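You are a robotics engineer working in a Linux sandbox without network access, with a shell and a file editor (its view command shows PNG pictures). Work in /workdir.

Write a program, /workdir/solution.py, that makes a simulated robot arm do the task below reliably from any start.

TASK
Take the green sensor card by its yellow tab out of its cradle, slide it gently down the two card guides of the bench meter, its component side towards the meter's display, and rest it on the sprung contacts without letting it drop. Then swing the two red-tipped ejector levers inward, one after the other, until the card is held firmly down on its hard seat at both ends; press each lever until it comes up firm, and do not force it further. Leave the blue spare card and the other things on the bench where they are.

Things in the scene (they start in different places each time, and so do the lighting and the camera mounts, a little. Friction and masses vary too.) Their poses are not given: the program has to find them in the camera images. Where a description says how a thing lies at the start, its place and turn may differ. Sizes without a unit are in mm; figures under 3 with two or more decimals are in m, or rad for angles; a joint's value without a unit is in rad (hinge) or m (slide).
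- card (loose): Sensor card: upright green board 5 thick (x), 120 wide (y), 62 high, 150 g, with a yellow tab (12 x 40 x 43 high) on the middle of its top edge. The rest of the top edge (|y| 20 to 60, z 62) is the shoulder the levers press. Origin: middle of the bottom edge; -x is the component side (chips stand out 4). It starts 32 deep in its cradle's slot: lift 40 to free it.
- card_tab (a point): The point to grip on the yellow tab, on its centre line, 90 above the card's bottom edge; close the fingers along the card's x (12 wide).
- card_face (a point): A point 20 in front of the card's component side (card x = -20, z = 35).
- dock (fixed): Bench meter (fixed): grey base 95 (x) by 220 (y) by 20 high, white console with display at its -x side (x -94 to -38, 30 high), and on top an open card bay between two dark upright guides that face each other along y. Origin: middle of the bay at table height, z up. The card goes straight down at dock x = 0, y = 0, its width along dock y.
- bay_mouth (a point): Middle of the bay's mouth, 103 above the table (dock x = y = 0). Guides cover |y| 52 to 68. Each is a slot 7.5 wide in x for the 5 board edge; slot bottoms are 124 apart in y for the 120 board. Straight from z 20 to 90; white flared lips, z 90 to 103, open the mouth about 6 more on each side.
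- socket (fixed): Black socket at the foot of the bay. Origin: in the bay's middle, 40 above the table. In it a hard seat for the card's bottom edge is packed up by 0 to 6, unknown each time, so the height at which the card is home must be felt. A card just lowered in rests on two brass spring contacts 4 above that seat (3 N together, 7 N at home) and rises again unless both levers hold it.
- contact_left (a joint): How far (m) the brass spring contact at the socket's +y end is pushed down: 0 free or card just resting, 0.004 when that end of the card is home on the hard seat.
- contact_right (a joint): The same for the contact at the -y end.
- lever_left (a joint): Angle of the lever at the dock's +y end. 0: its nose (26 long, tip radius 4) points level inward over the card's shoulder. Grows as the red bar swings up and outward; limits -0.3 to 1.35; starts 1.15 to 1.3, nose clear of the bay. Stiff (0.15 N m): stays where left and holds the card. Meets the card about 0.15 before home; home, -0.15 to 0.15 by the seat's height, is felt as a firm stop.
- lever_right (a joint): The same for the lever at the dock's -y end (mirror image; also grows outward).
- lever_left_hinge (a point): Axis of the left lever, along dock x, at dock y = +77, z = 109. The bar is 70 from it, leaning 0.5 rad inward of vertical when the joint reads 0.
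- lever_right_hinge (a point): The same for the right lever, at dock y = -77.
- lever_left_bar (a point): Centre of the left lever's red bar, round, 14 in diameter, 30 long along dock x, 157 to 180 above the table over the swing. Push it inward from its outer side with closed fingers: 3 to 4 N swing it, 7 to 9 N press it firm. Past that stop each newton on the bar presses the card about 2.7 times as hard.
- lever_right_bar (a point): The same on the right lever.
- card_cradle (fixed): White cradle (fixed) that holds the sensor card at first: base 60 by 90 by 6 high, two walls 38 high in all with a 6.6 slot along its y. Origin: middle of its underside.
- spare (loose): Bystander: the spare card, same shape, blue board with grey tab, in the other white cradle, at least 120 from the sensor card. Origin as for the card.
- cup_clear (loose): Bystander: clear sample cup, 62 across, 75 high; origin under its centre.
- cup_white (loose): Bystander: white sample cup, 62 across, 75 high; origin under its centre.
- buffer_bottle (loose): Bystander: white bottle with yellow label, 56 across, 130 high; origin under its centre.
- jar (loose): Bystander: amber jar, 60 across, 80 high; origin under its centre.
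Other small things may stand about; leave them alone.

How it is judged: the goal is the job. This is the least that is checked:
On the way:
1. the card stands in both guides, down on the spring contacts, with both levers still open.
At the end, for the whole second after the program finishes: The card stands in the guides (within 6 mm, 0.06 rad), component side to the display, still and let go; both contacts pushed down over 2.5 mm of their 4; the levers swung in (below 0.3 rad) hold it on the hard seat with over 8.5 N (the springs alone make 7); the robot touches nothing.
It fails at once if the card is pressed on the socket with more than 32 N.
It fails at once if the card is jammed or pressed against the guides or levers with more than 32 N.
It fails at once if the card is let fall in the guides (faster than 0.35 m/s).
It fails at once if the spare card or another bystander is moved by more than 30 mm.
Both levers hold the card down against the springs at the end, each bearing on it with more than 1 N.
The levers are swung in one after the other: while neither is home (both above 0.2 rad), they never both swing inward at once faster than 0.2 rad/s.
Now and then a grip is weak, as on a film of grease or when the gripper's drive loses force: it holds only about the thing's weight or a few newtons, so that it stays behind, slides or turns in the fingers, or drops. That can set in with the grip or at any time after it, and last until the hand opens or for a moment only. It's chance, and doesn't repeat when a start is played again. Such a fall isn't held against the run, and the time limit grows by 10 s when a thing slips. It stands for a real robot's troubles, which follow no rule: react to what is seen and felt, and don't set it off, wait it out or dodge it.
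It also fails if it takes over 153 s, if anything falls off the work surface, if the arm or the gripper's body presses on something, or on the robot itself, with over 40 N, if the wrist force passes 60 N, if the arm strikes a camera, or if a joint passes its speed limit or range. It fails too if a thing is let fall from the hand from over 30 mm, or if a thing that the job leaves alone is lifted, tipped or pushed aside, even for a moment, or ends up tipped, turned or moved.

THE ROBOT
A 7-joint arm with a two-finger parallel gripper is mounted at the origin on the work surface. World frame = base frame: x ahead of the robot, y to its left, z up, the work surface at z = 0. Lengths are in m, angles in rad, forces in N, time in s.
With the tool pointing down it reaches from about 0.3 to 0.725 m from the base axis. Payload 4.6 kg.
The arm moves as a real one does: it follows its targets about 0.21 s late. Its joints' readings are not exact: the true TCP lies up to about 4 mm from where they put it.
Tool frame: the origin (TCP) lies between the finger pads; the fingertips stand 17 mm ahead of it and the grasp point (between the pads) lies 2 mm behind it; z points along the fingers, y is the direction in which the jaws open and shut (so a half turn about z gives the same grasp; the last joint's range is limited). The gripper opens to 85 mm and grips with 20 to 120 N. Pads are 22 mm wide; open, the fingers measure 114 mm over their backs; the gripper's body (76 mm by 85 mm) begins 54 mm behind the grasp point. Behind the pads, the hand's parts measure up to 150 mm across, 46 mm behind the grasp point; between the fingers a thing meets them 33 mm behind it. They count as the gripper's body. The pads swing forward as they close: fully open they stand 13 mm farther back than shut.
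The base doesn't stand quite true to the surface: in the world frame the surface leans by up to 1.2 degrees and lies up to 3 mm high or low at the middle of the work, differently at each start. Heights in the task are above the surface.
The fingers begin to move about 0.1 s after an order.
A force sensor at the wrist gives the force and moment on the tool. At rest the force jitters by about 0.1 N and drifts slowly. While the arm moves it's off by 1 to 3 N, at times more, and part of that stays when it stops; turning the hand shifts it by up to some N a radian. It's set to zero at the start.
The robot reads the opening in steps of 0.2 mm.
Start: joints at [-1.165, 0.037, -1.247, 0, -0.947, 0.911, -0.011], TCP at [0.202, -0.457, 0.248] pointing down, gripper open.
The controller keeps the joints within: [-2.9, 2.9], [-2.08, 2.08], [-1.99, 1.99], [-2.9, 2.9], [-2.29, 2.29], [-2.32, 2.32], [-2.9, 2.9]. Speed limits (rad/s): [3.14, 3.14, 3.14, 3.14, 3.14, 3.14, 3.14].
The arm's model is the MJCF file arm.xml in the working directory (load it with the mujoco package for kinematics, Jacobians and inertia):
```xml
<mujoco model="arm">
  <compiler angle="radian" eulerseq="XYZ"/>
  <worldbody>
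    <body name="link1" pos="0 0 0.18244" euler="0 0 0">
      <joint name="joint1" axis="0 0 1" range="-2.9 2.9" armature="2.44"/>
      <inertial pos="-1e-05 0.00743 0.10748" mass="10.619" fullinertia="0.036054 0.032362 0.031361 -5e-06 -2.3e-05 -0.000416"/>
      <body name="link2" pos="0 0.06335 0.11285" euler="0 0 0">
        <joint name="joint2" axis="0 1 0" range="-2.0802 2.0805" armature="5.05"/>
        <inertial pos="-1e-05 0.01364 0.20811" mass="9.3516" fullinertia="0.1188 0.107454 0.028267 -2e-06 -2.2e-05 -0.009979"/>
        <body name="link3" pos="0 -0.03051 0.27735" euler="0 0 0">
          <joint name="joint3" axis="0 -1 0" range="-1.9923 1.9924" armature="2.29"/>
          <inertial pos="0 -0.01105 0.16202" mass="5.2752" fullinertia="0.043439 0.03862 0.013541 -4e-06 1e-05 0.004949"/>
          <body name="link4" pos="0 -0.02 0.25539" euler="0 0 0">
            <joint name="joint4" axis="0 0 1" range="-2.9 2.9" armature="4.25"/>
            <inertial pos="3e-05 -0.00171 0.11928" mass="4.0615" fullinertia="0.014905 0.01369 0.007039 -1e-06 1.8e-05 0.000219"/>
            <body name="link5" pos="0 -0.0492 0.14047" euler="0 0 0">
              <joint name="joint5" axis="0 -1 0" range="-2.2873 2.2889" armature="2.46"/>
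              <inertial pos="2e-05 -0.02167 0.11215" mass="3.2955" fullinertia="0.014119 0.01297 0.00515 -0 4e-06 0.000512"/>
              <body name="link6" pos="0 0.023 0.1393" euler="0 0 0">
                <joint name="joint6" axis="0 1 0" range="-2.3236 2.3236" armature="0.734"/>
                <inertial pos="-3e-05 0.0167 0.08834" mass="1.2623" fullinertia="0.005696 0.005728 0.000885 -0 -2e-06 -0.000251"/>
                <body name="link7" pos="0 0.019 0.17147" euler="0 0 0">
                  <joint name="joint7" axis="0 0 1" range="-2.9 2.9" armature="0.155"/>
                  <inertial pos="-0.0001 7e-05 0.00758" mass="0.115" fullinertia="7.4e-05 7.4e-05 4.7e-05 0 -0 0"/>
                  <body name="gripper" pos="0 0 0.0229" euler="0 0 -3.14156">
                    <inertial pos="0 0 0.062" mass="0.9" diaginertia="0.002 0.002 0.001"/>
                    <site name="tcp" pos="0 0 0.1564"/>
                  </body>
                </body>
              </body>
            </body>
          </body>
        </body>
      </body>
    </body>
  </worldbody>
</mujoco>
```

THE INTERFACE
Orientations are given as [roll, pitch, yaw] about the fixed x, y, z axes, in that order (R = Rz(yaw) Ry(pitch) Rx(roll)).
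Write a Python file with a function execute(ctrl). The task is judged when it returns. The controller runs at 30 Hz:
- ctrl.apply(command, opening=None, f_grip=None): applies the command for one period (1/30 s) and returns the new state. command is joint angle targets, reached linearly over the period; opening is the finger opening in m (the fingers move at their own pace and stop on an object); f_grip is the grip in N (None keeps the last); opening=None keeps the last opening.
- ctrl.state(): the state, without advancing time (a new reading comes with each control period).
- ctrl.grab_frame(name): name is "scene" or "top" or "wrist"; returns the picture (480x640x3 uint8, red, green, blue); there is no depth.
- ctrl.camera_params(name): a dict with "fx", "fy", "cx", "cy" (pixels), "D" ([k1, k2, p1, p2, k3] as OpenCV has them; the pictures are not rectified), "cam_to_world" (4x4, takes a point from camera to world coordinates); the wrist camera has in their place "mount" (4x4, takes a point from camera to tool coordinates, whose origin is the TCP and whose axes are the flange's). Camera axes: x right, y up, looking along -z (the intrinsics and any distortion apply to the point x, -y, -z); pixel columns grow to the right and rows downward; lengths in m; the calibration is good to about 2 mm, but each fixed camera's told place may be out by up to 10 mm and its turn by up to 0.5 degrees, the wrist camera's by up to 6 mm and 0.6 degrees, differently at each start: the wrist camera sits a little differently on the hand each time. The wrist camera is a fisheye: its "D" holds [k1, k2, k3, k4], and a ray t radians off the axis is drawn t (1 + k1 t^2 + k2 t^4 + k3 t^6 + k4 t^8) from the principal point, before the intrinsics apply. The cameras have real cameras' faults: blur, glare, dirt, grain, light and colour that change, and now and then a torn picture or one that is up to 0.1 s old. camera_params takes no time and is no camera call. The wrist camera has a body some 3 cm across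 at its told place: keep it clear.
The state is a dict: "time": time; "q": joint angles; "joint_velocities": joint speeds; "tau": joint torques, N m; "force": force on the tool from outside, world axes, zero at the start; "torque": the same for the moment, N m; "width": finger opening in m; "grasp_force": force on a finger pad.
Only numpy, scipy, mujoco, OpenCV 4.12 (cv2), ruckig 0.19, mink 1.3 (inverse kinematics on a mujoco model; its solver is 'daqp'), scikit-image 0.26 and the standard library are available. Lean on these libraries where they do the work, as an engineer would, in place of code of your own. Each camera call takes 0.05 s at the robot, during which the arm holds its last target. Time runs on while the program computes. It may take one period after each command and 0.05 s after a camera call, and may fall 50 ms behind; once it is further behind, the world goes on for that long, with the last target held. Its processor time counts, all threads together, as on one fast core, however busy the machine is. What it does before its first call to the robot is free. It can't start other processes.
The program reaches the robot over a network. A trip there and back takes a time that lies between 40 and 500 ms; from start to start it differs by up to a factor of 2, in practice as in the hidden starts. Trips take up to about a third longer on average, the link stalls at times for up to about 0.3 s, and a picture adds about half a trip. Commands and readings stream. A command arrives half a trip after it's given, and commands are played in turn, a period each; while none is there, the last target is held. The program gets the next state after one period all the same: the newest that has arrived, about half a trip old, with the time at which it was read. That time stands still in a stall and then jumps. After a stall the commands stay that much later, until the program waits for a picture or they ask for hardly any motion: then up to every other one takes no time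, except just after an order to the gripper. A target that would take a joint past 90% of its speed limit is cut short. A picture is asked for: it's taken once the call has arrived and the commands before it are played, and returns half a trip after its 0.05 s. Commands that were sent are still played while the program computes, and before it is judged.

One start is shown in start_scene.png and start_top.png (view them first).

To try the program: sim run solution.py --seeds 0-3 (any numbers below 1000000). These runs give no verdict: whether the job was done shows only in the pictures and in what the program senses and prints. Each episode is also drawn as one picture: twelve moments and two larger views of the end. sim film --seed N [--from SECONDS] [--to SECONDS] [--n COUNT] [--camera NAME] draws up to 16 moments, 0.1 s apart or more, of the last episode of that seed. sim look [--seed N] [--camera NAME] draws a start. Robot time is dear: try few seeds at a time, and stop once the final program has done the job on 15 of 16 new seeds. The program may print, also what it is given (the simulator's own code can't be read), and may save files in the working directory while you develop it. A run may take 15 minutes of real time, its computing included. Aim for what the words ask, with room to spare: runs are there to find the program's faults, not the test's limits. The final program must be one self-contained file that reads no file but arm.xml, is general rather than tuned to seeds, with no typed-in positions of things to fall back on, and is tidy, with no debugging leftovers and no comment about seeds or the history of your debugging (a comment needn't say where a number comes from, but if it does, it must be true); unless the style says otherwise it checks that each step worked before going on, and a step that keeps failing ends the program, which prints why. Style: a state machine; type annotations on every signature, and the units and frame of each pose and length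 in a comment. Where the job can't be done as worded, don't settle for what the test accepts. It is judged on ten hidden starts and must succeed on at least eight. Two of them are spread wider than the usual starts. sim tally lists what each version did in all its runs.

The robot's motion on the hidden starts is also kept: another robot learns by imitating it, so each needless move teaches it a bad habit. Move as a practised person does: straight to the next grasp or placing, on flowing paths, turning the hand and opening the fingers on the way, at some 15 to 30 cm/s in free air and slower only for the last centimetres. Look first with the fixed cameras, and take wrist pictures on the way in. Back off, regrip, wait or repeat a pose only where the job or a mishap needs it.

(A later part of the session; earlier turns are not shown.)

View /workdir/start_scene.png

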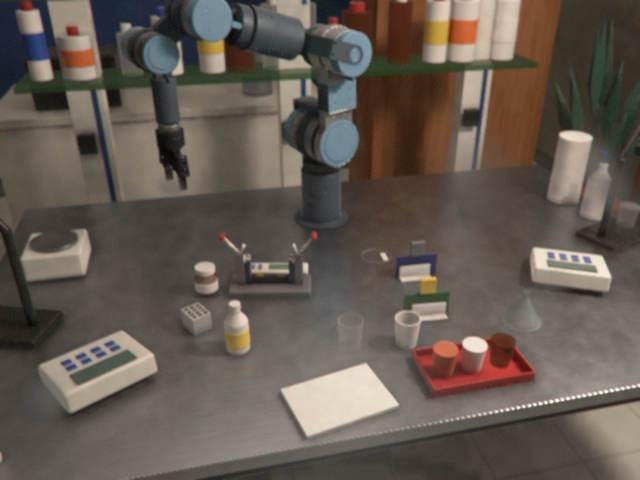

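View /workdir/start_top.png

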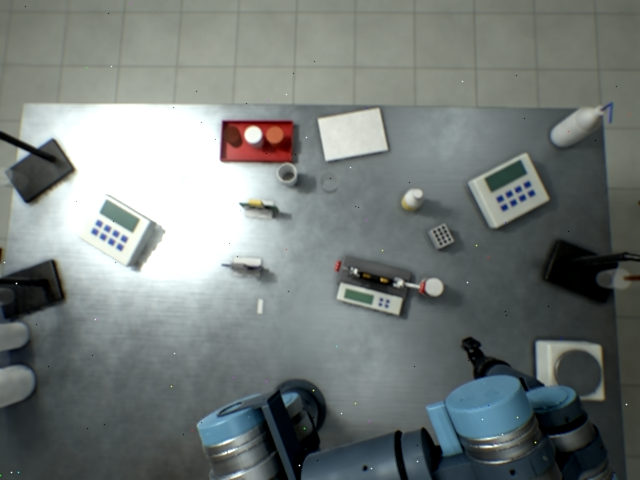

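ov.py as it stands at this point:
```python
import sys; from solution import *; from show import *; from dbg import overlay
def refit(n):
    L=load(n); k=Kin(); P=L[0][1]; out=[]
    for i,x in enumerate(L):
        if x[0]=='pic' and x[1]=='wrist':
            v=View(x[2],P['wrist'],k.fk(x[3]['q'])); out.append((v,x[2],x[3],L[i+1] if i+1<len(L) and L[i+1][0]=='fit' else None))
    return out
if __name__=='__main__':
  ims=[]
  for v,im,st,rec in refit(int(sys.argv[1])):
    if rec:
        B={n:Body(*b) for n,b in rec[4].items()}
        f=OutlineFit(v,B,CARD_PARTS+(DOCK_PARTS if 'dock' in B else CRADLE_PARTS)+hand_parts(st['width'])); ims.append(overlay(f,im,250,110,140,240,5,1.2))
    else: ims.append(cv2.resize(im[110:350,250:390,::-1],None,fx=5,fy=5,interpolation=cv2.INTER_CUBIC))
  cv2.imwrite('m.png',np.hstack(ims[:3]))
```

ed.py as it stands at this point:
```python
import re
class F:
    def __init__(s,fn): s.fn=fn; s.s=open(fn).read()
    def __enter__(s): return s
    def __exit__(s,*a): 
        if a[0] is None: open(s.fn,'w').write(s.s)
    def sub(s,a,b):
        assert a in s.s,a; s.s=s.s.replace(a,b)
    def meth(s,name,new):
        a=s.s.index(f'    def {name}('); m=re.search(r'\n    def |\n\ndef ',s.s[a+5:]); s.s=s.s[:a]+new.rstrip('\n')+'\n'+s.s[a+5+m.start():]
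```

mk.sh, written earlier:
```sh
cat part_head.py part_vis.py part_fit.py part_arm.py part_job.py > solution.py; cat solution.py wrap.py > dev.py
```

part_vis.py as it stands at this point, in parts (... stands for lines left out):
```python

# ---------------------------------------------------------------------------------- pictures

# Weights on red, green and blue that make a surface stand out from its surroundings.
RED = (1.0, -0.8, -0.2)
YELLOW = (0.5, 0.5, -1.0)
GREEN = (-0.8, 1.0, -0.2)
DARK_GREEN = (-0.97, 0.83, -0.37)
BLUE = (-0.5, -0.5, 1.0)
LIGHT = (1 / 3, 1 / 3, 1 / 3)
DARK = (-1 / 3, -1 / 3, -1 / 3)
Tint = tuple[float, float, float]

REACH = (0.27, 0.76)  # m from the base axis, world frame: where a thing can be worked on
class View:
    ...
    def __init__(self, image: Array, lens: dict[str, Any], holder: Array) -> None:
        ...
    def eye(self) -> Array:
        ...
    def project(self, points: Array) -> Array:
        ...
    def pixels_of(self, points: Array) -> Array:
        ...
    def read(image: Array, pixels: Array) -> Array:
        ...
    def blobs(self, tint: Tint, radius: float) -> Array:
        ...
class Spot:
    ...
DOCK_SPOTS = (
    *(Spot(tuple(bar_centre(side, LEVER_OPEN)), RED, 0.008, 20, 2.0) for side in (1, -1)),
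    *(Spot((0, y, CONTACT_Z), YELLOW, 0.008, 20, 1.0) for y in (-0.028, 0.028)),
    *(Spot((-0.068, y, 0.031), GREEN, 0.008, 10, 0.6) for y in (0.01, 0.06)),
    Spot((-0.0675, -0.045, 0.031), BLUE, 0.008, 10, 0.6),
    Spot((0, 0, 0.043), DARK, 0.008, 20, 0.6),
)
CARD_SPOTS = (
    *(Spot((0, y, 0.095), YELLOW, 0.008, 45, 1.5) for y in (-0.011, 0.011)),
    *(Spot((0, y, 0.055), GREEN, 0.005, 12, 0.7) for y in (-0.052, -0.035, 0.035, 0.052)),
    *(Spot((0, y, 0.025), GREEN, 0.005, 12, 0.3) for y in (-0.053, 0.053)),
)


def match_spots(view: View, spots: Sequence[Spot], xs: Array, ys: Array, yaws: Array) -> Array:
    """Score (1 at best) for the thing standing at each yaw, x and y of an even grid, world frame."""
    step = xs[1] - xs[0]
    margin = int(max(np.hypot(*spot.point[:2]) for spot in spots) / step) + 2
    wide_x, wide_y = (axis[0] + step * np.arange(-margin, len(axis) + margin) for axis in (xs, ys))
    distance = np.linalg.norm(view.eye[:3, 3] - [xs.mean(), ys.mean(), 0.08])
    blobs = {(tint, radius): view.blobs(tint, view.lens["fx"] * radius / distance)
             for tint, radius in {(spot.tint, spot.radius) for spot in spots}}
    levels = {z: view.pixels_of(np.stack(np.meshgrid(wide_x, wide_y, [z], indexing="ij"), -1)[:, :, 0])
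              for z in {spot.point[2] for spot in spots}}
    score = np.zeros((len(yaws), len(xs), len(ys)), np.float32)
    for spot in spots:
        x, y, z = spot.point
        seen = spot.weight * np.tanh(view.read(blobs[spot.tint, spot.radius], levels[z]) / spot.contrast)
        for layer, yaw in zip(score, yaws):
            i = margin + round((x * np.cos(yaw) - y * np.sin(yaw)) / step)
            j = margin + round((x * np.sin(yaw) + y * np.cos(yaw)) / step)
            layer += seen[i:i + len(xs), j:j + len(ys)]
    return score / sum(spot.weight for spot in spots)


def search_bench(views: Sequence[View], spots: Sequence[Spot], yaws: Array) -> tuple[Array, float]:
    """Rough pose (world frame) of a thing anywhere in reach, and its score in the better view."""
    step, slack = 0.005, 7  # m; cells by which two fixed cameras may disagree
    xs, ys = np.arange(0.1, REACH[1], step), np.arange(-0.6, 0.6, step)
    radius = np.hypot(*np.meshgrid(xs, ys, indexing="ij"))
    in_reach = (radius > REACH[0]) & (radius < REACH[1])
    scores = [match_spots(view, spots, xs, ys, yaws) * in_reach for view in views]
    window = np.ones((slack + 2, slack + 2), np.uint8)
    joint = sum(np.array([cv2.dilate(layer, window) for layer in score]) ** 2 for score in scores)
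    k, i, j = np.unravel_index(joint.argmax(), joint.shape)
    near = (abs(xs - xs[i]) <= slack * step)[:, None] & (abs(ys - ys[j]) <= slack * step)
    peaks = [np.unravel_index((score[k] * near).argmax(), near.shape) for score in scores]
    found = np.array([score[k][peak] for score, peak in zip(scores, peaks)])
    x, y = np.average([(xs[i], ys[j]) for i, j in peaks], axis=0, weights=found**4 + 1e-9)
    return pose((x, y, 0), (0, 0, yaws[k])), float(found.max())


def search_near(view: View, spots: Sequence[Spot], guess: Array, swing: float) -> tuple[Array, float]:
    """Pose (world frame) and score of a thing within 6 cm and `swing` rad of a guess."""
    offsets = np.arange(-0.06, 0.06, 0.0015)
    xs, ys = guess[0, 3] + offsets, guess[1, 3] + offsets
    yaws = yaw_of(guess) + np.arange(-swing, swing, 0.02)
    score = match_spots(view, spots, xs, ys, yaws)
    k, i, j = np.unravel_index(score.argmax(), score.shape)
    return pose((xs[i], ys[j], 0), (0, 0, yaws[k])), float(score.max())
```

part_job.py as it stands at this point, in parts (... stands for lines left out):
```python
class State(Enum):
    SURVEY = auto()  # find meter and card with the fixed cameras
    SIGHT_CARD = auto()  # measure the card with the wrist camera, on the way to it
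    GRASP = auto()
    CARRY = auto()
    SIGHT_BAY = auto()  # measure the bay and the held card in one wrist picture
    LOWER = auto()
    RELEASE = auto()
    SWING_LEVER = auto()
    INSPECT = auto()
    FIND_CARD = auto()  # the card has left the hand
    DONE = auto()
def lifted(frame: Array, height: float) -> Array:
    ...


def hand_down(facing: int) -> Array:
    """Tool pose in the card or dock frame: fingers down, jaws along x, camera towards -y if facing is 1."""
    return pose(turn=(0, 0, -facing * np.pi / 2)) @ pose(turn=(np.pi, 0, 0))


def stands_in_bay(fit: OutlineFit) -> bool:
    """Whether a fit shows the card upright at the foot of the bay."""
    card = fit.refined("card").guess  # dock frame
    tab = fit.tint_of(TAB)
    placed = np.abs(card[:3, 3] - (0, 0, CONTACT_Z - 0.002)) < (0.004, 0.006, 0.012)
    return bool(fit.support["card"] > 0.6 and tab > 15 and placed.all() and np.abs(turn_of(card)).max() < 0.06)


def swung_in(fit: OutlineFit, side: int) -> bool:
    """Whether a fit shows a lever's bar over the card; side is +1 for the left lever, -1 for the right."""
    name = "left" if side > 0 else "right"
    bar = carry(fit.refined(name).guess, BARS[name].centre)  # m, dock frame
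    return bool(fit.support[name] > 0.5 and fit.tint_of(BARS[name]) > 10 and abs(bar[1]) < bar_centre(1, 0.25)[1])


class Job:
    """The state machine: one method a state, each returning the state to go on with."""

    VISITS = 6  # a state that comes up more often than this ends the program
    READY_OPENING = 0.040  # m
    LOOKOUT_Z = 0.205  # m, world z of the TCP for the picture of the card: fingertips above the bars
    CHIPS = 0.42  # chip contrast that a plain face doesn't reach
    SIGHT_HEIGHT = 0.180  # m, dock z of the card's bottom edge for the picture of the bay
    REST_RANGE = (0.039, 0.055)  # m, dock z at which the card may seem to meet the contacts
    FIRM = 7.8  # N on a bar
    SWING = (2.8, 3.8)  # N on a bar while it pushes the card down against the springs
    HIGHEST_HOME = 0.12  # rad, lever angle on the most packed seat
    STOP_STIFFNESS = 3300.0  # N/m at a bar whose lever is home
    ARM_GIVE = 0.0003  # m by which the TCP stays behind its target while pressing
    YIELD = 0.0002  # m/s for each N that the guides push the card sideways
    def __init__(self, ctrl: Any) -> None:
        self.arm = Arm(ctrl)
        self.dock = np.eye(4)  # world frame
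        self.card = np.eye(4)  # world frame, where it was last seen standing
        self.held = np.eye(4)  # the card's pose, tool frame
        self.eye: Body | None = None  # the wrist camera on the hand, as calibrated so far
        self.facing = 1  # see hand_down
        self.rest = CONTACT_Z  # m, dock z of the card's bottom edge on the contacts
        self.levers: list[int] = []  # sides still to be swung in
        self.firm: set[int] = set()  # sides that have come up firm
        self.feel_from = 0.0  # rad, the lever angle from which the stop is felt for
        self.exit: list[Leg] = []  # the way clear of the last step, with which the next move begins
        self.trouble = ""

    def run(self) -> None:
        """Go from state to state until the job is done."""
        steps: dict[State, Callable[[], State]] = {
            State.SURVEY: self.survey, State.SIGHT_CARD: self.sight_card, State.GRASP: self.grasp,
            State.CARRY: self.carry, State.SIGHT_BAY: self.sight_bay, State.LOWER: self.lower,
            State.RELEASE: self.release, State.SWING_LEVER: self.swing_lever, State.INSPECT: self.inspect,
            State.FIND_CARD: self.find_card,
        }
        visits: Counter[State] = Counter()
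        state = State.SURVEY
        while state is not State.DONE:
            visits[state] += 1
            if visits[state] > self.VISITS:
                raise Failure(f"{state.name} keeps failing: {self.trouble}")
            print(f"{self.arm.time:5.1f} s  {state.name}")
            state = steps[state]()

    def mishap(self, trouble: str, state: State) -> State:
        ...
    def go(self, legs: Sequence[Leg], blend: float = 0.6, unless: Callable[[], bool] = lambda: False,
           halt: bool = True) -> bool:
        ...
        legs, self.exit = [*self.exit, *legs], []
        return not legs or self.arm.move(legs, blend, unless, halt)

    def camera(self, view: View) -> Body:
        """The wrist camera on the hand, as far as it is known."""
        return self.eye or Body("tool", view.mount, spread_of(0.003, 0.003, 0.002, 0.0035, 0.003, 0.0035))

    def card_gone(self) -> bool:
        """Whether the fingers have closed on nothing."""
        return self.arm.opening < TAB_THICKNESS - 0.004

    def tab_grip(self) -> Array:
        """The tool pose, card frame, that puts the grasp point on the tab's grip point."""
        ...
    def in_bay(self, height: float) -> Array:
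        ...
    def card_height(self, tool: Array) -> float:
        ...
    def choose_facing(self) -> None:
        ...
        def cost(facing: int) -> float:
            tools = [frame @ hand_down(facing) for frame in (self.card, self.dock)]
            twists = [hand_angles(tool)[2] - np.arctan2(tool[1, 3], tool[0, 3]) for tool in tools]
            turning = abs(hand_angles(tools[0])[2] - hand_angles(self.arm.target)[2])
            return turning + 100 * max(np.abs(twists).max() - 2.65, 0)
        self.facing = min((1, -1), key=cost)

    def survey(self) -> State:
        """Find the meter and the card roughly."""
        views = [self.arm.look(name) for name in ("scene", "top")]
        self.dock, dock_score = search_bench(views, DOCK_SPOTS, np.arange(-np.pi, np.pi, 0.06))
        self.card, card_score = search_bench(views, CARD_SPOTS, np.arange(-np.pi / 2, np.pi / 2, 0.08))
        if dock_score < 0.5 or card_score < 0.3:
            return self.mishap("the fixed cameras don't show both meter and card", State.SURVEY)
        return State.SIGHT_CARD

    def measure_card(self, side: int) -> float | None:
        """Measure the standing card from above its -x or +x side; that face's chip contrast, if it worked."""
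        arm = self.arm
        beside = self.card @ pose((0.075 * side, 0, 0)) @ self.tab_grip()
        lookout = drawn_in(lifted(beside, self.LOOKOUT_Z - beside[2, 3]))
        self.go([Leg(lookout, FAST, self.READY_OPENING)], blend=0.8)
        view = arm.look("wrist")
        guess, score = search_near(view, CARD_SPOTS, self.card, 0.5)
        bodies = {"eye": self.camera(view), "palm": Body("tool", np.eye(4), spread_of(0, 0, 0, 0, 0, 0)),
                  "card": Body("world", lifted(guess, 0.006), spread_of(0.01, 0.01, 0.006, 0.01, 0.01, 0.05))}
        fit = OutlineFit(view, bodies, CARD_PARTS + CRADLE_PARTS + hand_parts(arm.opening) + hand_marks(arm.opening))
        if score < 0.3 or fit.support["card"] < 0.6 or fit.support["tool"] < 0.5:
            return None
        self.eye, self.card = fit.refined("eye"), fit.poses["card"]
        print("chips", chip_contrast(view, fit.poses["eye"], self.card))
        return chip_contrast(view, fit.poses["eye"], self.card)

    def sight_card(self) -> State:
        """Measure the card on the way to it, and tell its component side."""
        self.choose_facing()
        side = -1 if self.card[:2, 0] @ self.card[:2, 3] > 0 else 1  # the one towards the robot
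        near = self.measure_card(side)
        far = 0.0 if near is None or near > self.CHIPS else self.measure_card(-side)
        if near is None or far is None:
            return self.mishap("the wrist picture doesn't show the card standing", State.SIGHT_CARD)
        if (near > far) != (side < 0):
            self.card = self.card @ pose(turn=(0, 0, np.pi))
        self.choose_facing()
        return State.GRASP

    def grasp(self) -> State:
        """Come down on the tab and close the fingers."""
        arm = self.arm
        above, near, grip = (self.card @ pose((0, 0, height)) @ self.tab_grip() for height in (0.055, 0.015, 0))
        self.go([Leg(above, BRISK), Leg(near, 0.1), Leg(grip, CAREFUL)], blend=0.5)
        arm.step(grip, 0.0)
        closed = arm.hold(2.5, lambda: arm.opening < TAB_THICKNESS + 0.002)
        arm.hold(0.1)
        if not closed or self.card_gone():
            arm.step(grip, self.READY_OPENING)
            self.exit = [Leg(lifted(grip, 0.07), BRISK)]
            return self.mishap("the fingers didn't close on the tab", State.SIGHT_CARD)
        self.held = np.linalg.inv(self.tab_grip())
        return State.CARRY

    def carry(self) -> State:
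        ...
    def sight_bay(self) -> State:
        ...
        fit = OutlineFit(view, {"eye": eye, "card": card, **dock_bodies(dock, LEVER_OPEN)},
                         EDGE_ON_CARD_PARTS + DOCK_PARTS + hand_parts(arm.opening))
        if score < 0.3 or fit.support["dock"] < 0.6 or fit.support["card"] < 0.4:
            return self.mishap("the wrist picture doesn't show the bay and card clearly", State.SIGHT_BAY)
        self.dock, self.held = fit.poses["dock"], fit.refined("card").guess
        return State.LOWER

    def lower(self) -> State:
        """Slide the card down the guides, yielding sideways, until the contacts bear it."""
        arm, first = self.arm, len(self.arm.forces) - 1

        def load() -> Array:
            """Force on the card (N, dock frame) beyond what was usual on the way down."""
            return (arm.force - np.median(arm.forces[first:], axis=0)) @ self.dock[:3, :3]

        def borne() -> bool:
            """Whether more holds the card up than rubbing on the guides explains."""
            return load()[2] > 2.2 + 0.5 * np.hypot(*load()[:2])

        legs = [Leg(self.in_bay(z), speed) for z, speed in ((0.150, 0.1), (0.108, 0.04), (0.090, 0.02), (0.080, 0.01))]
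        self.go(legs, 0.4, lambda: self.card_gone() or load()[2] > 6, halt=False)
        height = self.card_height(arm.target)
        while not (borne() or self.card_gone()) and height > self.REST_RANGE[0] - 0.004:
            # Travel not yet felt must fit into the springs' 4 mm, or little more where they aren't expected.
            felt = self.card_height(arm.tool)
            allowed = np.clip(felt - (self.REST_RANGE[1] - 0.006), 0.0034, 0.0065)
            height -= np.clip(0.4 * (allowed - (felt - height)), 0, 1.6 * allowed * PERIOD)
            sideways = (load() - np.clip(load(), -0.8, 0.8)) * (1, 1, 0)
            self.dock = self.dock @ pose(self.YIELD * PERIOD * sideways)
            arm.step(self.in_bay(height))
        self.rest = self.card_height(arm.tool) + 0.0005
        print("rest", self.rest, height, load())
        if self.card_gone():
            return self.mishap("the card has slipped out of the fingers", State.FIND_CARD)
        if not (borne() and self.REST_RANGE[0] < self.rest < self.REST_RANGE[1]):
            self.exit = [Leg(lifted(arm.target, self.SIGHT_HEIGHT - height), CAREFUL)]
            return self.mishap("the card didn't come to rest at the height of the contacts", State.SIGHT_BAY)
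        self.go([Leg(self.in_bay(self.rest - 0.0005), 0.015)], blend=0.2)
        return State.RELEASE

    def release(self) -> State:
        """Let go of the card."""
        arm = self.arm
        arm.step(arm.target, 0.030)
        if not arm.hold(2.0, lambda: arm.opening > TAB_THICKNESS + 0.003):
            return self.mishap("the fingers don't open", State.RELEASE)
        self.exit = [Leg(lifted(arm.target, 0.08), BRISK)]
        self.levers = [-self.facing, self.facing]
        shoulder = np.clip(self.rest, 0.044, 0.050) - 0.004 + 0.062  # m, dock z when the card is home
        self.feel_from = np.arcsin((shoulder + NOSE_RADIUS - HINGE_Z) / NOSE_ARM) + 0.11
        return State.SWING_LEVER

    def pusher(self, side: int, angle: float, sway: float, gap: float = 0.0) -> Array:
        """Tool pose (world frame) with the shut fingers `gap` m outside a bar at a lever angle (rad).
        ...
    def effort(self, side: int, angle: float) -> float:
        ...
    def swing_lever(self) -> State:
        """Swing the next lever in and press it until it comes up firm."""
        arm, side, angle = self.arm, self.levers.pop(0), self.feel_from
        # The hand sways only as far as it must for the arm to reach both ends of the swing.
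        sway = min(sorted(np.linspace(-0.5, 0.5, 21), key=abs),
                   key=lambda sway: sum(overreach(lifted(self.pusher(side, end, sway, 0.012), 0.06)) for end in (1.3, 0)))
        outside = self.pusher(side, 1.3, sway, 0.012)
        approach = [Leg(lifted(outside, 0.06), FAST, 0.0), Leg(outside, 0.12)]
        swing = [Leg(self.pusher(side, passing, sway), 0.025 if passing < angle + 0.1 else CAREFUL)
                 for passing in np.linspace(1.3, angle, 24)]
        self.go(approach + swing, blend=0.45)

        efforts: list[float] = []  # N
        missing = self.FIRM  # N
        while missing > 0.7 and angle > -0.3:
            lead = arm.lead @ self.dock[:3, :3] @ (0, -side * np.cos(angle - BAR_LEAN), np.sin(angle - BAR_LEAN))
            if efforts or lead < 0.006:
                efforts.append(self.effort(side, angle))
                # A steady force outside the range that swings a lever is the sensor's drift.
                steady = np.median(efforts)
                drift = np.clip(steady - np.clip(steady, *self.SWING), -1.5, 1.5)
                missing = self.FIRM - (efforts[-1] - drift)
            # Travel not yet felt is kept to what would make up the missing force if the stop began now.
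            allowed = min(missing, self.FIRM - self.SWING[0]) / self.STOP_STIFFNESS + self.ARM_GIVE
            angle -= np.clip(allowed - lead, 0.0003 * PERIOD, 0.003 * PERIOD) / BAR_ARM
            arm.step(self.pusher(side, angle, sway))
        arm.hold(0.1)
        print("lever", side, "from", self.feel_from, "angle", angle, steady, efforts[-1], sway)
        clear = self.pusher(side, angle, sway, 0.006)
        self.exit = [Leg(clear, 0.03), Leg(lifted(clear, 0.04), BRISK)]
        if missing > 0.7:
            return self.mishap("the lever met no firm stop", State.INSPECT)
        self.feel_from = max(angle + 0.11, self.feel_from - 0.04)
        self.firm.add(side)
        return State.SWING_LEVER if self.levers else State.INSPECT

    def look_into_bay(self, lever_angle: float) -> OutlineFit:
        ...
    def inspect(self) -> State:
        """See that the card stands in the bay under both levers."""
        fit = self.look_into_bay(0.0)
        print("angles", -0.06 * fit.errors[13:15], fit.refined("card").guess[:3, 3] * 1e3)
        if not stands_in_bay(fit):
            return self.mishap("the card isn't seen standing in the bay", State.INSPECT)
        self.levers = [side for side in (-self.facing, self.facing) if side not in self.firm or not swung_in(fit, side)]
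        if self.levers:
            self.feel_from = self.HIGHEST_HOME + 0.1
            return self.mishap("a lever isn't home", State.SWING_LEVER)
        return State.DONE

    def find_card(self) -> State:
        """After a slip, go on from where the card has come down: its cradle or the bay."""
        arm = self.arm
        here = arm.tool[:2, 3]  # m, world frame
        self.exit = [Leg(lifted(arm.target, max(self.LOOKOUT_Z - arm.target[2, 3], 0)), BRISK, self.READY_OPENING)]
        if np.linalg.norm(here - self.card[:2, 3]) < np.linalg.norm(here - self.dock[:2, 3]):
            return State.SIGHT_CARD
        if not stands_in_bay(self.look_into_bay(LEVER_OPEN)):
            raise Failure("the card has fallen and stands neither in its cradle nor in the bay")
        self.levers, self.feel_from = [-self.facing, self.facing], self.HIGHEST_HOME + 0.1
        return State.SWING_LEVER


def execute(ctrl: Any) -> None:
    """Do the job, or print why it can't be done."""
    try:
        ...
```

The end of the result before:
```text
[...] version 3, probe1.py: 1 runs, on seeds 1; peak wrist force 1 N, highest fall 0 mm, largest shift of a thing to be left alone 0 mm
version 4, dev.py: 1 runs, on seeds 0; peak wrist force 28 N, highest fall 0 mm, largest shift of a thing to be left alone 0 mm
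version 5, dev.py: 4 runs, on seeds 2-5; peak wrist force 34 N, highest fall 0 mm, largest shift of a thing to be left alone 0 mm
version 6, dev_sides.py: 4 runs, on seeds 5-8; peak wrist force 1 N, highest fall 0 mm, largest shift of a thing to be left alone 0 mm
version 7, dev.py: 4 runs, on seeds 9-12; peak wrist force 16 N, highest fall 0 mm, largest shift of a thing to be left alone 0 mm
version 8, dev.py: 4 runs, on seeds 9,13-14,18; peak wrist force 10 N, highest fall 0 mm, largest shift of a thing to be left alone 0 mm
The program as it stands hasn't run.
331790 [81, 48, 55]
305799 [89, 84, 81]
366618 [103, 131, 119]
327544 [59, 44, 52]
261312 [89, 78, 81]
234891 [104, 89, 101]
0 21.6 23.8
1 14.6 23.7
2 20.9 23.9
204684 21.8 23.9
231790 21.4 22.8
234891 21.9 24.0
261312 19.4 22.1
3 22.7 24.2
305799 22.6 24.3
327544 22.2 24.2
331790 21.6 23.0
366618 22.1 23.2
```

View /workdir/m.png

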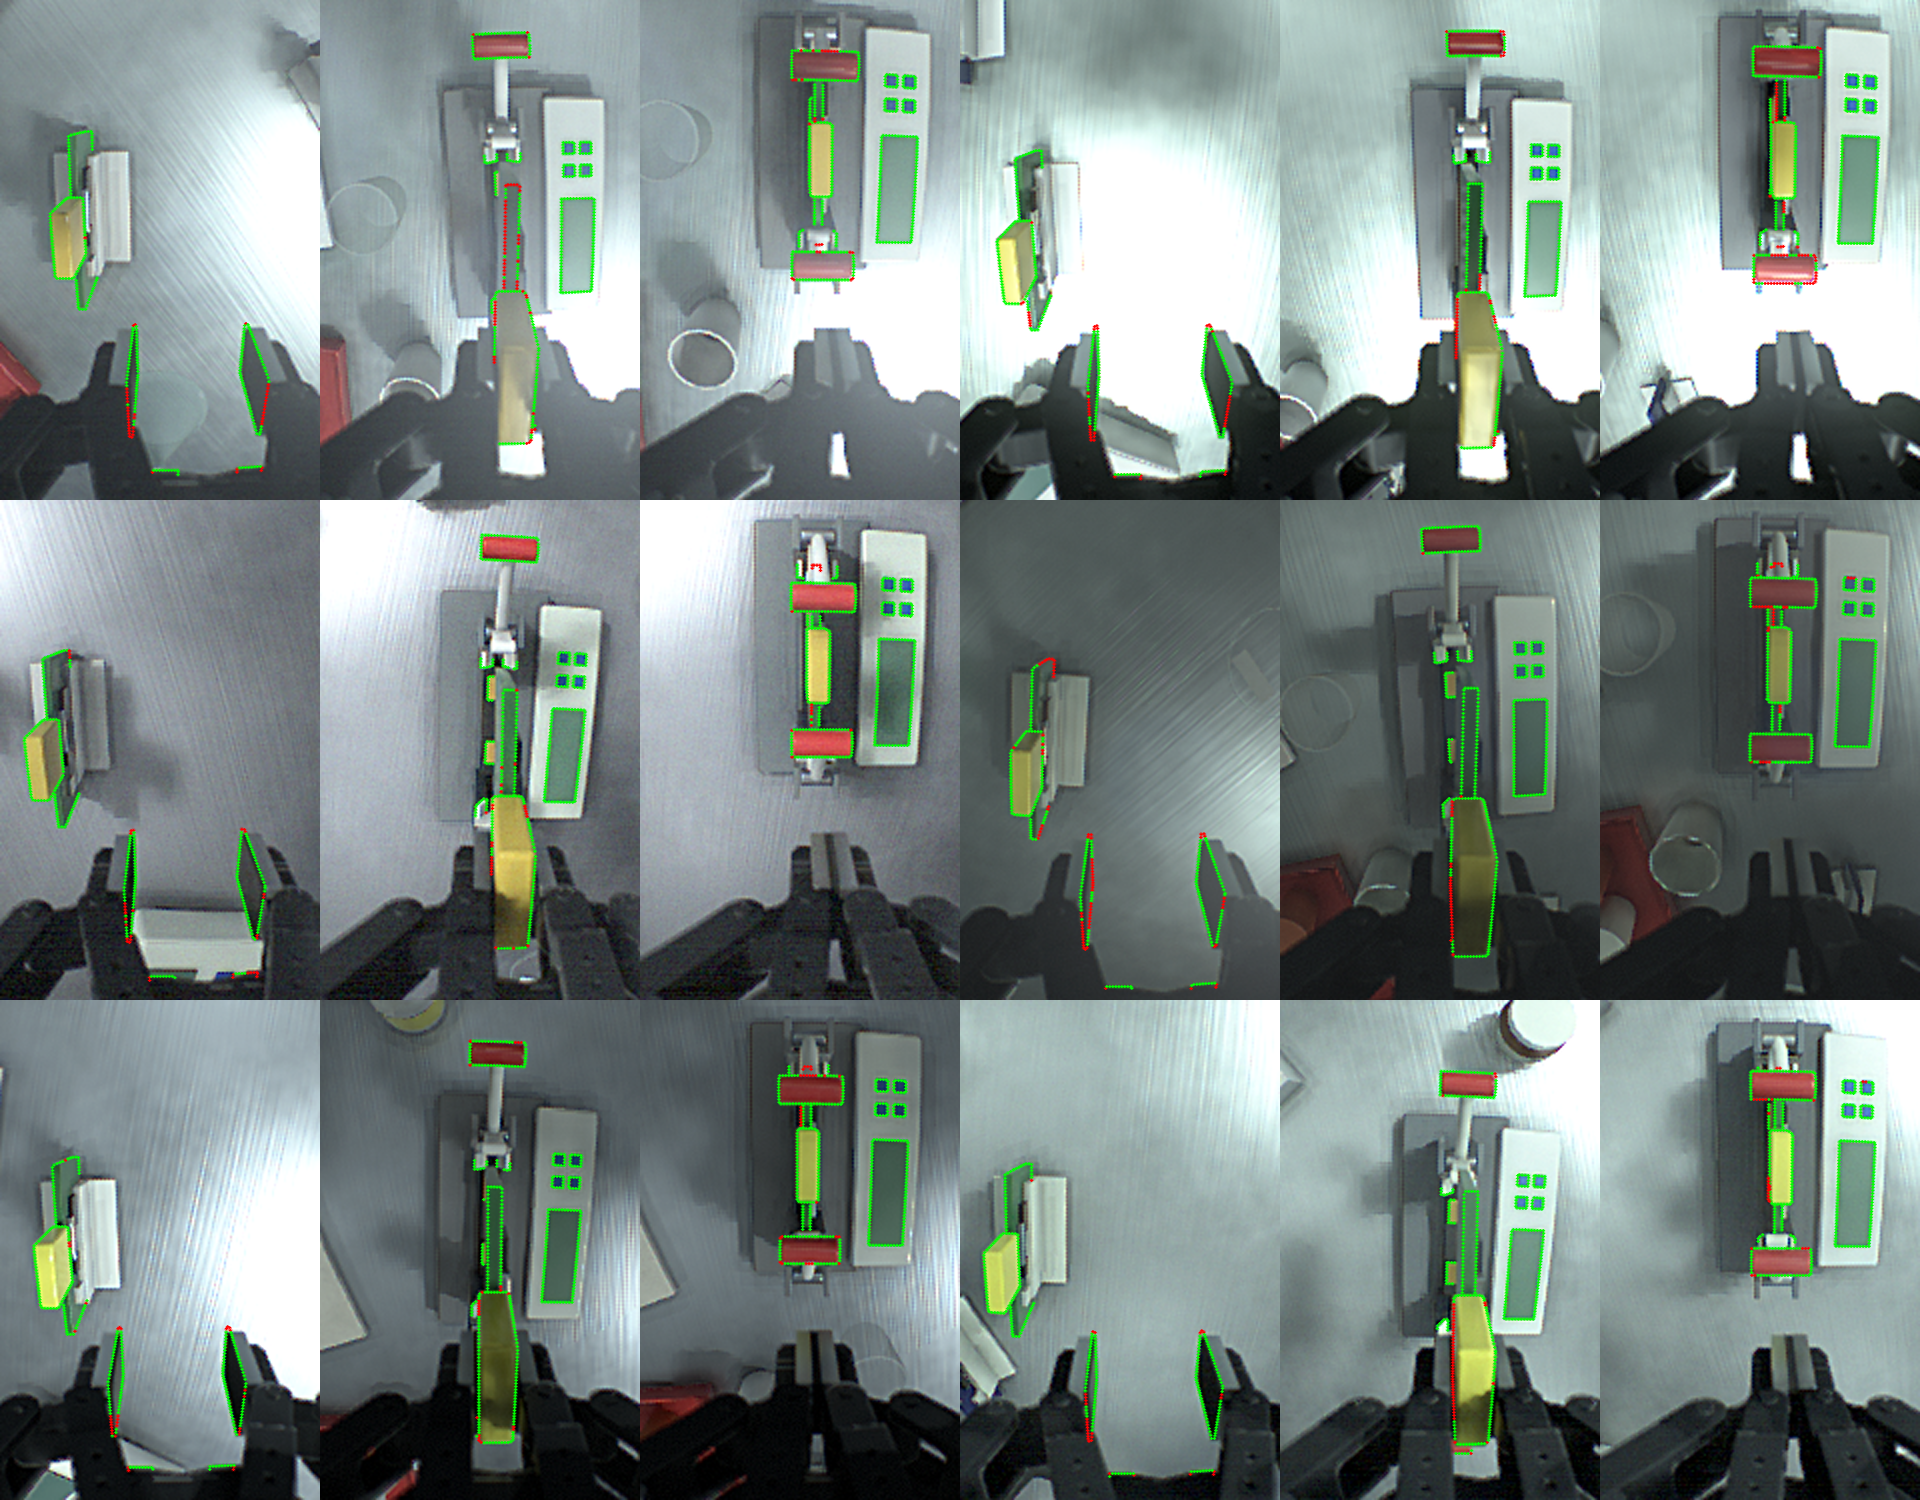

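```bash
cd /workdir; cat > t_margin.py <<'E'
from ov import *
d=pickle.load(open('data/p0_0.pkl','rb'))
xs,ys=np.arange(.1,.76,.005),np.arange(-.6,.6,.005); X,Y=np.meshgrid(xs,ys,indexing='ij'); R=np.hypot(X,Y); ok=(R>.27)&(R<.76)
for c in ('scene','top'):
  for S,yw,nm in ((DOCK_SPOTS,np.arange(-np.pi,np.pi,.06),'dock'),(CARD_SPOTS,np.arange(-np.pi/2,np.pi/2,.08),'card')):
    o=[]
    for s in range(24):
        v=View(cv2.imread(f'looks/{c}_{s}.png')[...,::-1],d[c][0],np.eye(4)); sc=match_spots(v,S,xs,ys,yw)*ok; m=sc.max(0); i,j=np.unravel_index(m.argmax(),m.shape)
        k=sc[:,i,j].argmax(); other=(m*(np.hypot(X-xs[i],Y-ys[j])>.09)).max()
        if nm=='dock': other=max(other,sc[abs(wrap(yw-yw[k]))>1].max())
        o.append(f'{m.max():.2f}/{other:.2f}')
    print(c,nm,' '.join(o))
for n in (331790,305799,366618,327544,261312,234891,204684):
    v,im,st,rec=refit(n)[1]; B={n:Body(*b) for n,b in rec[4].items()}
    f=OutlineFit(v,B,EDGE_ON_CARD_PARTS+DOCK_PARTS+hand_parts(st['width'])); v0=refit(n)[0]
    print(n,round(f.tint_of(TAB)),round(search_near(v,DOCK_SPOTS,f.poses['dock'],.25)[1],2),round(search_near(v0[0],CARD_SPOTS,v0[3][1]['card'],.5)[1],2),[(p[:2,3].round(3),round(s,2)) for p,s in (search_bench([v0[0]],CARD_SPOTS,np.arange(-1.57,1.57,.08)),search_bench([v],DOCK_SPOTS,np.arange(-3.14,3.14,.06)))],v0[3][1]['card'][:2,3].round(3),f.poses['dock'][:2,3].round(3))
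E
python t_margin.py
```

```text
scene dock 0.88/0.76 0.78/0.70 0.90/0.75 0.90/0.78 0.80/0.70 0.87/0.73 0.72/0.62 0.86/0.74 0.81/0.69 0.87/0.74 0.85/0.74 0.78/0.69 0.75/0.66 0.85/0.74 0.85/0.75 0.85/0.72 0.80/0.69 0.94/0.78 0.63/0.56 0.93/0.77 0.69/0.59 0.67/0.60 0.88/0.75 0.86/0.74
scene card 0.56/0.38 0.40/0.29 0.67/0.35 0.82/0.43 0.51/0.29 0.57/0.42 0.47/0.24 0.75/0.40 0.51/0.38 0.42/0.36 0.46/0.29 0.41/0.22 0.60/0.36 0.66/0.41 0.71/0.50 0.61/0.35 0.44/0.36 0.66/0.45 0.47/0.18 0.70/0.43 0.43/0.20 0.58/0.26 0.81/0.47 0.78/0.40
top dock 0.82/0.69 0.98/0.77 0.92/0.72 0.92/0.77 0.96/0.77 0.96/0.76 0.96/0.78 0.96/0.77 0.91/0.76 0.98/0.79 0.97/0.81 0.43/0.43 0.94/0.74 0.90/0.75 0.96/0.78 0.94/0.75 0.95/0.76 0.95/0.77 0.97/0.82 0.92/0.74 0.89/0.69 0.96/0.78 0.93/0.78 0.95/0.76
top card 0.60/0.31 0.76/0.52 0.57/0.33 0.45/0.37 0.69/0.46 0.53/0.39 0.69/0.38 0.65/0.39 0.45/0.29 0.66/0.44 0.76/0.40 0.62/0.46 0.54/0.34 0.46/0.33 0.58/0.35 0.60/0.31 0.64/0.51 0.61/0.38 0.66/0.47 0.50/0.32 0.49/0.29 0.61/0.31 0.60/0.34 0.56/0.28
331790 28 0.62 0.76 [(array([0.63 , 0.175]), 0.74), (array([ 0.63, -0.12]), 0.58)] [0.632 0.173] [ 0.634 -0.122]
305799 58 0.71 0.71 [(array([0.57, 0.34]), 0.67), (array([ 0.51 , -0.115]), 0.68)] [0.571 0.337] [ 0.513 -0.111]
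366618 96 0.78 0.75 [(array([0.575, 0.3  ]), 0.77), (array([ 0.46, -0.22]), 0.72)] [0.573 0.299] [ 0.459 -0.222]
327544 38 0.54 0.6 [(array([0.38, 0.29]), 0.57), (array([ 0.635, -0.075]), 0.5)] [0.386 0.282] [ 0.636 -0.074]
261312 40 0.66 0.87 [(array([0.575, 0.32 ]), 0.8), (array([ 0.655, -0.18 ]), 0.57)] [0.568 0.312] [ 0.65  -0.179]
234891 97 0.88 0.85 [(array([0.58 , 0.215]), 0.79), (array([ 0.4 , -0.25]), 0.76)] [0.585 0.211] [ 0.404 -0.256]
204684 70 0.59 0.64 [(array([0.48 , 0.335]), 0.67), (array([ 0.45, -0.01]), 0.58)] [0.479 0.329] [ 0.453 -0.002]
```

```bash
cd /workdir; cat > t_margin2.py <<'E'
from ov import *
d=pickle.load(open('data/p0_0.pkl','rb'))
xs,ys=np.arange(.1,.76,.005),np.arange(-.6,.6,.005); X,Y=np.meshgrid(xs,ys,indexing='ij'); R=np.hypot(X,Y); ok=(R>.27)&(R<.76); yw=np.arange(-np.pi/2,np.pi/2,.08)
V={c:[View(cv2.imread(f'looks/{c}_{s}.png')[...,::-1],d[c][0],np.eye(4)) for s in range(24)] for c in ('scene','top')}
for G,gc,yc,yw_,rad in ((GREEN,12,45,1.5,.005),((-1,1,0),12,45,1.5,.005),((-1,1,0),7,25,1.2,.005),((-1,1,0),7,20,1.2,.008),((-1,.9,.1),7,20,1.2,.008),((-1,1,0),5,15,1.2,.008),((-1.03,.93,-.1),7,20,1.2,.008)):
  S=(*(Spot((0,y,.095),YELLOW,.008,yc,yw_) for y in(-.011,.011)),*(Spot((0,y,.055),G,rad,gc,.7) for y in(-.052,-.035,.035,.052)),*(Spot((0,y,.025),G,rad,gc,.3) for y in(-.053,.053)))
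  for c in V:
    o=[]
    for v in V[c]:
        m=(match_spots(v,S,xs,ys,yw)*ok).max(0); i,j=np.unravel_index(m.argmax(),m.shape); o.append((m.max(),(m*(np.hypot(X-xs[i],Y-ys[j])>.09)).max(),ys[j]))
    o=np.array(o); print(G,gc,yc,rad,c,'min',o[:,0].min().round(2),'max other',o[:,1].max().round(2),'margins',np.sort(o[:,0]-o[:,1])[:4].round(2),(o[:,2]>0).all())
E
python t_margin2.py
```

```text
(-0.8, 1.0, -0.2) 12 45 0.005 scene min 0.4 max other 0.5 margins [0.06 0.07 0.12 0.13] True
(-0.8, 1.0, -0.2) 12 45 0.005 top min 0.45 max other 0.52 margins [0.07 0.13 0.13 0.13] True
(-1, 1, 0) 12 45 0.005 scene min 0.42 max other 0.53 margins [0.04 0.08 0.11 0.13] True
(-1, 1, 0) 12 45 0.005 top min 0.47 max other 0.55 margins [0.1  0.12 0.13 0.15] True
(-1, 1, 0) 7 25 0.005 scene min 0.61 max other 0.67 margins [0.07 0.13 0.18 0.18] True
(-1, 1, 0) 7 25 0.005 top min 0.66 max other 0.69 margins [0.16 0.17 0.17 0.17] True
(-1, 1, 0) 7 20 0.008 scene min 0.68 max other 0.71 margins [0.13 0.2  0.22 0.22] True
(-1, 1, 0) 7 20 0.008 top min 0.69 max other 0.78 margins [0.02 0.09 0.1  0.12] True
(-1, 0.9, 0.1) 7 20 0.008 scene min 0.68 max other 0.71 margins [0.12 0.2  0.21 0.22] True
(-1, 0.9, 0.1) 7 20 0.008 top min 0.68 max other 0.78 margins [0.02 0.07 0.08 0.11] True
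(-1, 1, 0) 5 15 0.008 scene min 0.79 max other 0.8 margins [0.15 0.17 0.2  0.2 ] True
(-1, 1, 0) 5 15 0.008 top min 0.78 max other 0.86 margins [0.02 0.08 0.1  0.11] True
(-1.03, 0.93, -0.1) 7 20 0.008 scene min 0.8 max other 0.75 margins [0.17 0.17 0.19 0.21] True
(-1.03, 0.93, -0.1) 7 20 0.008 top min 0.84 max other 0.85 margins [0.13 0.15 0.15 0.15] True
```

```bash
cd /workdir; python - <<'E'
from ed import F
with F('part_vis.py') as f:
    a=f.s.index('CARD_SPOTS = ('); b=f.s.index('def match_spots')
    f.s=f.s[:a]+'''CARD_SPOTS = (
    *(Spot((0, y, 0.095), YELLOW, 0.008, 20, 1.2) for y in (-0.011, 0.011)),
    *(Spot((0, y, 0.055), DEEP_GREEN, 0.008, 7, 0.7) for y in (-0.052, -0.035, 0.035, 0.052)),
    *(Spot((0, y, 0.025), DEEP_GREEN, 0.008, 7, 0.3) for y in (-0.053, 0.053)),
)
DOCK_YAWS = np.arange(-np.pi, np.pi, 0.06)  # rad, world frame
CARD_YAWS = np.arange(-np.pi / 2, np.pi / 2, 0.08)  # its spots look the same after a half turn


'''+f.s[b:]
    f.sub('DARK_GREEN = ','DEEP_GREEN = (-1.03, 0.93, -0.1)\nDARK_GREEN = ')
with F('part_job.py') as f:
    a=f.s.index('    def run(self)'); 
    f.sub('''        visits: Counter[State] = Counter()
''','')
    f.sub('visits[state]','self.visits[state]')
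    f.sub('VISITS = 6','VISITS = 5')
    f.sub('''        self.trouble = ""
''','''        self.slipped = False  # whether the card has moved in the fingers
        self.visits: Counter[State] = Counter()
        self.trouble = ""  # the last thing that went wrong
''')
    f.meth('survey','''    def survey(self) -> State:
        """Find the meter and the card roughly."""
        views = [self.arm.look(name) for name in ("scene", "top")]
        self.dock, dock_score = search_bench(views, DOCK_SPOTS, DOCK_YAWS)
        self.card, card_score = search_bench(views, CARD_SPOTS, CARD_YAWS)
        if min(dock_score, card_score) < 0.5:
            return self.mishap("the fixed cameras don't show both meter and card", State.SURVEY)
        return State.SIGHT_CARD
''')
    f.meth('measure_card','''    def measure_card(self, side: int) -> float | None:
        """Measure the standing card from above its -x or +x side; that face's chip contrast, if it worked."""
        arm = self.arm
        beside = self.card @ pose((side * (0.075 + self.new_angle(State.SIGHT_CARD)), 0, 0)) @ self.tab_grip()
        lookout = drawn_in(lifted(beside, self.LOOKOUT_Z - beside[2, 3]))
        self.go([Leg(lookout, FAST, self.READY_OPENING)], blend=0.8)
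        view = arm.look("wrist")
        guess = search_near(view, CARD_SPOTS, self.card, 0.5)
        bodies = {"eye": self.camera(view), "palm": Body("tool", np.eye(4), spread_of(0, 0, 0, 0, 0, 0)),
                  "card": Body("world", lifted(guess, 0.006), spread_of(0.01, 0.01, 0.006, 0.01, 0.01, 0.05))}
        fit = OutlineFit(view, bodies, CARD_PARTS + CRADLE_PARTS + hand_parts(arm.opening) + hand_marks(arm.opening))
        if fit.support["card"] < 0.6 or fit.tint_of(TAB) < 10 or fit.support["tool"] < 0.5:
            elsewhere, score = search_bench([view], CARD_SPOTS, CARD_YAWS)
            if score > 0.8:
                self.card = elsewhere
            return None
        self.eye, self.card = fit.refined("eye"), fit.poses["card"]
        return chip_contrast(view, fit.poses["eye"], self.card)
''')
    f.sub('''    def card_gone(self)''','''    def new_angle(self, state: State) -> float:
        """Sideways step (m) that gives a repeated picture a different view past glare and dirt."""
        return (0.0, 0.02, -0.02)[(self.visits[state] - 1) % 3]

    def card_gone(self)''')
    f.sub('''        self.held = np.linalg.inv(self.tab_grip())
''','''        self.held, self.slipped = np.linalg.inv(self.tab_grip()), False
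''')
    f.meth('sight_bay','''    def held_card(self, view: View) -> Body:
        """The card in the hand, with a wide spread if a picture shows that it has slid or turned."""
        seen = search_grip(view, self.camera(view).guess, self.held)
        change = np.linalg.solve(self.held, seen)
        print("grip", change[:3, 3] * 1e3, turn_of(change))
        if abs(change[2, 3]) < 0.0065 and abs(turn_of(change)[0]) < 0.045:
            return Body("tool", self.held, spread_of(0.0002, 0.001, 0.003, 0.005, 0.001, 0.002))
        self.slipped = True
        print("         the card has moved in the fingers")
        return Body("tool", seen, spread_of(0.0002, 0.002, 0.003, 0.02, 0.001, 0.002))

    def sight_bay(self) -> State:
        """Measure the bay, and how the card hangs in the hand."""
        arm = self.arm
        if self.exit or self.visits[State.SIGHT_BAY] > 1:
            aside = self.dock[:3, 0] * self.new_angle(State.SIGHT_BAY)
            self.go([Leg(drawn_in(pose(aside) @ self.in_bay(self.SIGHT_HEIGHT)), BRISK)])
        view = arm.look("wrist")
        dock = Body("world", search_near(view, DOCK_SPOTS, self.dock, 0.25),
                    spread_of(0.01, 0.01, 0.006, 0.01, 0.01, 0.05))
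        fit = OutlineFit(view, {"eye": self.camera(view), "card": self.held_card(view), **dock_bodies(dock, LEVER_OPEN)},
                         EDGE_ON_CARD_PARTS + DOCK_PARTS + hand_parts(arm.opening))
        if self.card_gone() or fit.tint_of(TAB) < 8:
            return self.mishap("the card is no longer in the fingers", State.FIND_CARD)
        if fit.support["dock"] < 0.7 or fit.support["card"] < 0.35:
            elsewhere, score = search_bench([view], DOCK_SPOTS, DOCK_YAWS)
            if score > 0.5:
                self.dock = elsewhere
            return self.mishap("the wrist picture doesn't show the bay and card clearly", State.SIGHT_BAY)
        self.dock, self.held = fit.poses["dock"], fit.refined("card").guess
        return State.LOWER
''')
    f.meth('lower','''    def lower(self) -> State:
        """Slide the card down the guides, yielding sideways, until the contacts bear it."""
        arm, first = self.arm, len(self.arm.forces) - 1
        lowest, highest = self.REST_RANGE

        def load() -> Array:
            """Force on the card (N, dock frame) beyond what was usual on the way down."""
            return (arm.force - np.median(arm.forces[first:], axis=0)) @ self.dock[:3, :3]

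        def borne() -> bool:
            """Whether more holds the card up than rubbing on the guides explains."""
            return load()[2] > 2.2 + 0.5 * np.hypot(*load()[:2])

        def wrong() -> bool:
            """Whether the card is lost or caught."""
            return self.card_gone() or load()[2] > 7 or np.linalg.norm(load()) > 12

        legs = [Leg(self.in_bay(z), speed) for z, speed in ((0.150, 0.1), (0.108, 0.04), (0.090, 0.02), (0.080, 0.01))]
        entered = self.go(legs, 0.4, wrong, halt=False)
        height = self.card_height(arm.target)  # m, dock z
        while entered and height > lowest - 0.004 and not (borne() or wrong()):
            # Travel not yet felt must fit into the springs' 4 mm, or little more where they aren't expected.
            felt = self.card_height(arm.tool)
            allowed = np.clip(felt - (highest - 0.006), 0.0034, 0.0065)
            height -= np.clip(0.4 * (allowed - (felt - height)), 0, 1.6 * allowed * PERIOD)
            sideways = (load() - np.clip(load(), -0.8, 0.8)) * (1, 1, 0)
            self.dock = self.dock @ pose(self.YIELD * PERIOD * sideways)
            arm.step(self.in_bay(height))
        if self.card_gone():
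            return self.mishap("the card has slipped out of the fingers", State.FIND_CARD)

        touched, supported = arm.tool, borne()
        print("rest", self.card_height(touched), height, load())
        self.go([Leg(lifted(arm.target, self.card_height(touched) - height), 0.02)], blend=0.2)
        if supported and highest < self.card_height(touched) < highest + 0.035:
            self.held = self.held_card(arm.look("wrist")).guess  # it may have slid down in the fingers
        self.rest = self.card_height(touched)
        if not (supported and lowest < self.rest < highest):
            self.exit = [Leg(lifted(arm.target, max(0.145 - self.rest, 0)), CAREFUL)]
            return self.mishap("the card didn't come to rest at the height of the contacts", State.SIGHT_BAY)
        return State.RELEASE
''')
    f.sub('''        shoulder = np.clip(self.rest, 0.044, 0.050) - 0.004 + 0.062  # m, dock z when the card is home
        self.feel_from = np.arcsin((shoulder + NOSE_RADIUS - HINGE_Z) / NOSE_ARM) + 0.11
''','''        self.feel_from = home_angle(np.inf if self.slipped else self.rest) + 0.12
''')
    f.sub('max(angle + 0.11, self.feel_from - 0.04)','angle + 0.1')
    f.sub('self.HIGHEST_HOME + 0.1','home_angle(np.inf) + 0.1')
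    f.sub('    HIGHEST_HOME = 0.12  # rad, lever angle on the most packed seat\n','')
    f.sub('def stands_in_bay(','''def home_angle(rest: float) -> float:
    """Lever angle (rad) at which a card is home whose bottom edge met the contacts at dock z = rest (m)."""
    seat = np.clip(rest - 0.004, 0.040, 0.046)
    return float(np.arcsin((seat + 0.062 + NOSE_RADIUS - HINGE_Z) / NOSE_ARM))


def stands_in_bay(''')
    f.sub('fit.support[name] > 0.5 and fit.tint_of(BARS[name]) > 10','fit.support[name] > 0.25 and fit.tint_of(BARS[name]) > 15')
    f.sub('fit.support["card"] > 0.6 and tab > 15','fit.support["card"] > 0.5 and tab > 15')
    f.meth('find_card','''    def find_card(self) -> State:
        """After a slip, go on from where the card has come down: the bay or its cradle."""
        arm = self.arm
        here = arm.tool[:2, 3]  # m, world frame
        self.exit = [Leg(lifted(arm.target, max(self.LOOKOUT_Z + 0.01 - arm.target[2, 3], 0)), BRISK, self.READY_OPENING)]
        at_bay = np.linalg.norm(here - self.dock[:2, 3]) < np.linalg.norm(here - self.card[:2, 3])
        if not (at_bay and stands_in_bay(self.look_into_bay(LEVER_OPEN))):
            return State.SIGHT_CARD
        self.levers, self.feel_from = [-self.facing, self.facing], home_angle(np.inf) + 0.1
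        return State.SWING_LEVER
''')
with F('part_vis.py') as f:
    f.sub('swing: float) -> tuple[Array, float]:\n    """Pose (world frame) and score of a thing','swing: float) -> Array:\n    """Pose (world frame) of a thing')
    f.sub('(0, 0, yaws[k])), float(score.max())','(0, 0, yaws[k]))')
E
sh mk.sh; cat > t_reg.py <<'E'
from ov import *
import glob
np.set_printoptions(precision=1,suppress=True,linewidth=200)
rng=np.random.default_rng(0)
for fn in sorted(glob.glob('data/run_??????.pkl')):
    n=int(fn[9:-4]); R=refit(n); v,im,st,rec=R[0]; o=[]
    for t in range(4):
        g=search_near(v,CARD_SPOTS,pose((*rng.uniform(-.04,.04,2),0))@rec[1]['card']@pose(turn=(0,0,rng.uniform(-.3,.3))),.5)
        B={n:Body(*b) for n,b in rec[4].items()}; B['card']=Body('world',lifted(g,.006),B['card'].spread)
        f=OutlineFit(v,B,CARD_PARTS+CRADLE_PARTS+hand_parts(st['width'])+hand_marks(st['width'])); d=np.linalg.solve(rec[1]['card'],f.poses['card']); e=np.linalg.solve(rec[1]['card'],g)
        o.append(np.abs(np.r_[e[:2,3]*1e3,yaw_of(e)*57,(carry(d,[0,0,.09])-[0,0,.09])*1e3,turn_of(d)*57]))
    print(n,np.max(o,0),round(f.tint_of(TAB)),round(f.support['card'],2),round(search_bench([v],CARD_SPOTS,CARD_YAWS)[1],2),round(chip_contrast(v,f.poses['eye'],f.poses['card']),2))
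E
python t_reg.py
```

```text
104585 [ 4.  10.5  0.9  0.1  0.1  0.2  0.   0.   0.1] 106 0.97 0.98 0.88
129119 [6.8 4.6 0.5 0.6 0.5 1.7 0.4 0.  0.8] 26 0.93 0.93 0.55
184583 [2.8 7.6 2.2 0.6 0.7 1.6 0.  0.  0.3] 54 0.93 0.93 0.79
195212 [2.2 0.8 1.2 0.5 0.7 1.3 0.1 0.  0.1] 52 0.94 0.97 1.51
204684 [1.6 7.6 2.  0.  0.  0.1 0.  0.  0. ] 76 0.85 0.93 0.97
231790 [2.6 3.5 1.2 0.  0.  0.  0.  0.  0. ] 59 0.98 0.97 0.89
234891 [2.6 6.9 1.8 0.  0.  0.1 0.  0.  0. ] 95 0.99 0.99 1.47
261312 [6.1 7.9 1.9 0.  0.  0.  0.  0.  0. ] 94 0.96 0.98 1.67
305799 [0.4 0.9 1.1 0.  0.1 0.1 0.  0.  0. ] 52 0.93 0.99 1.34
327544 [ 1.2 12.7  1.7  0.   0.1  0.1  0.   0.   0. ] 69 0.81 0.83 0.8
331790 [2.6 4.1 1.2 0.  0.  0.  0.  0.  0. ] 58 0.99 0.97 0.85
366618 [0.6 5.6 1.6 0.  0.  0.  0.  0.  0. ] 44 0.98 0.98 1.04
```

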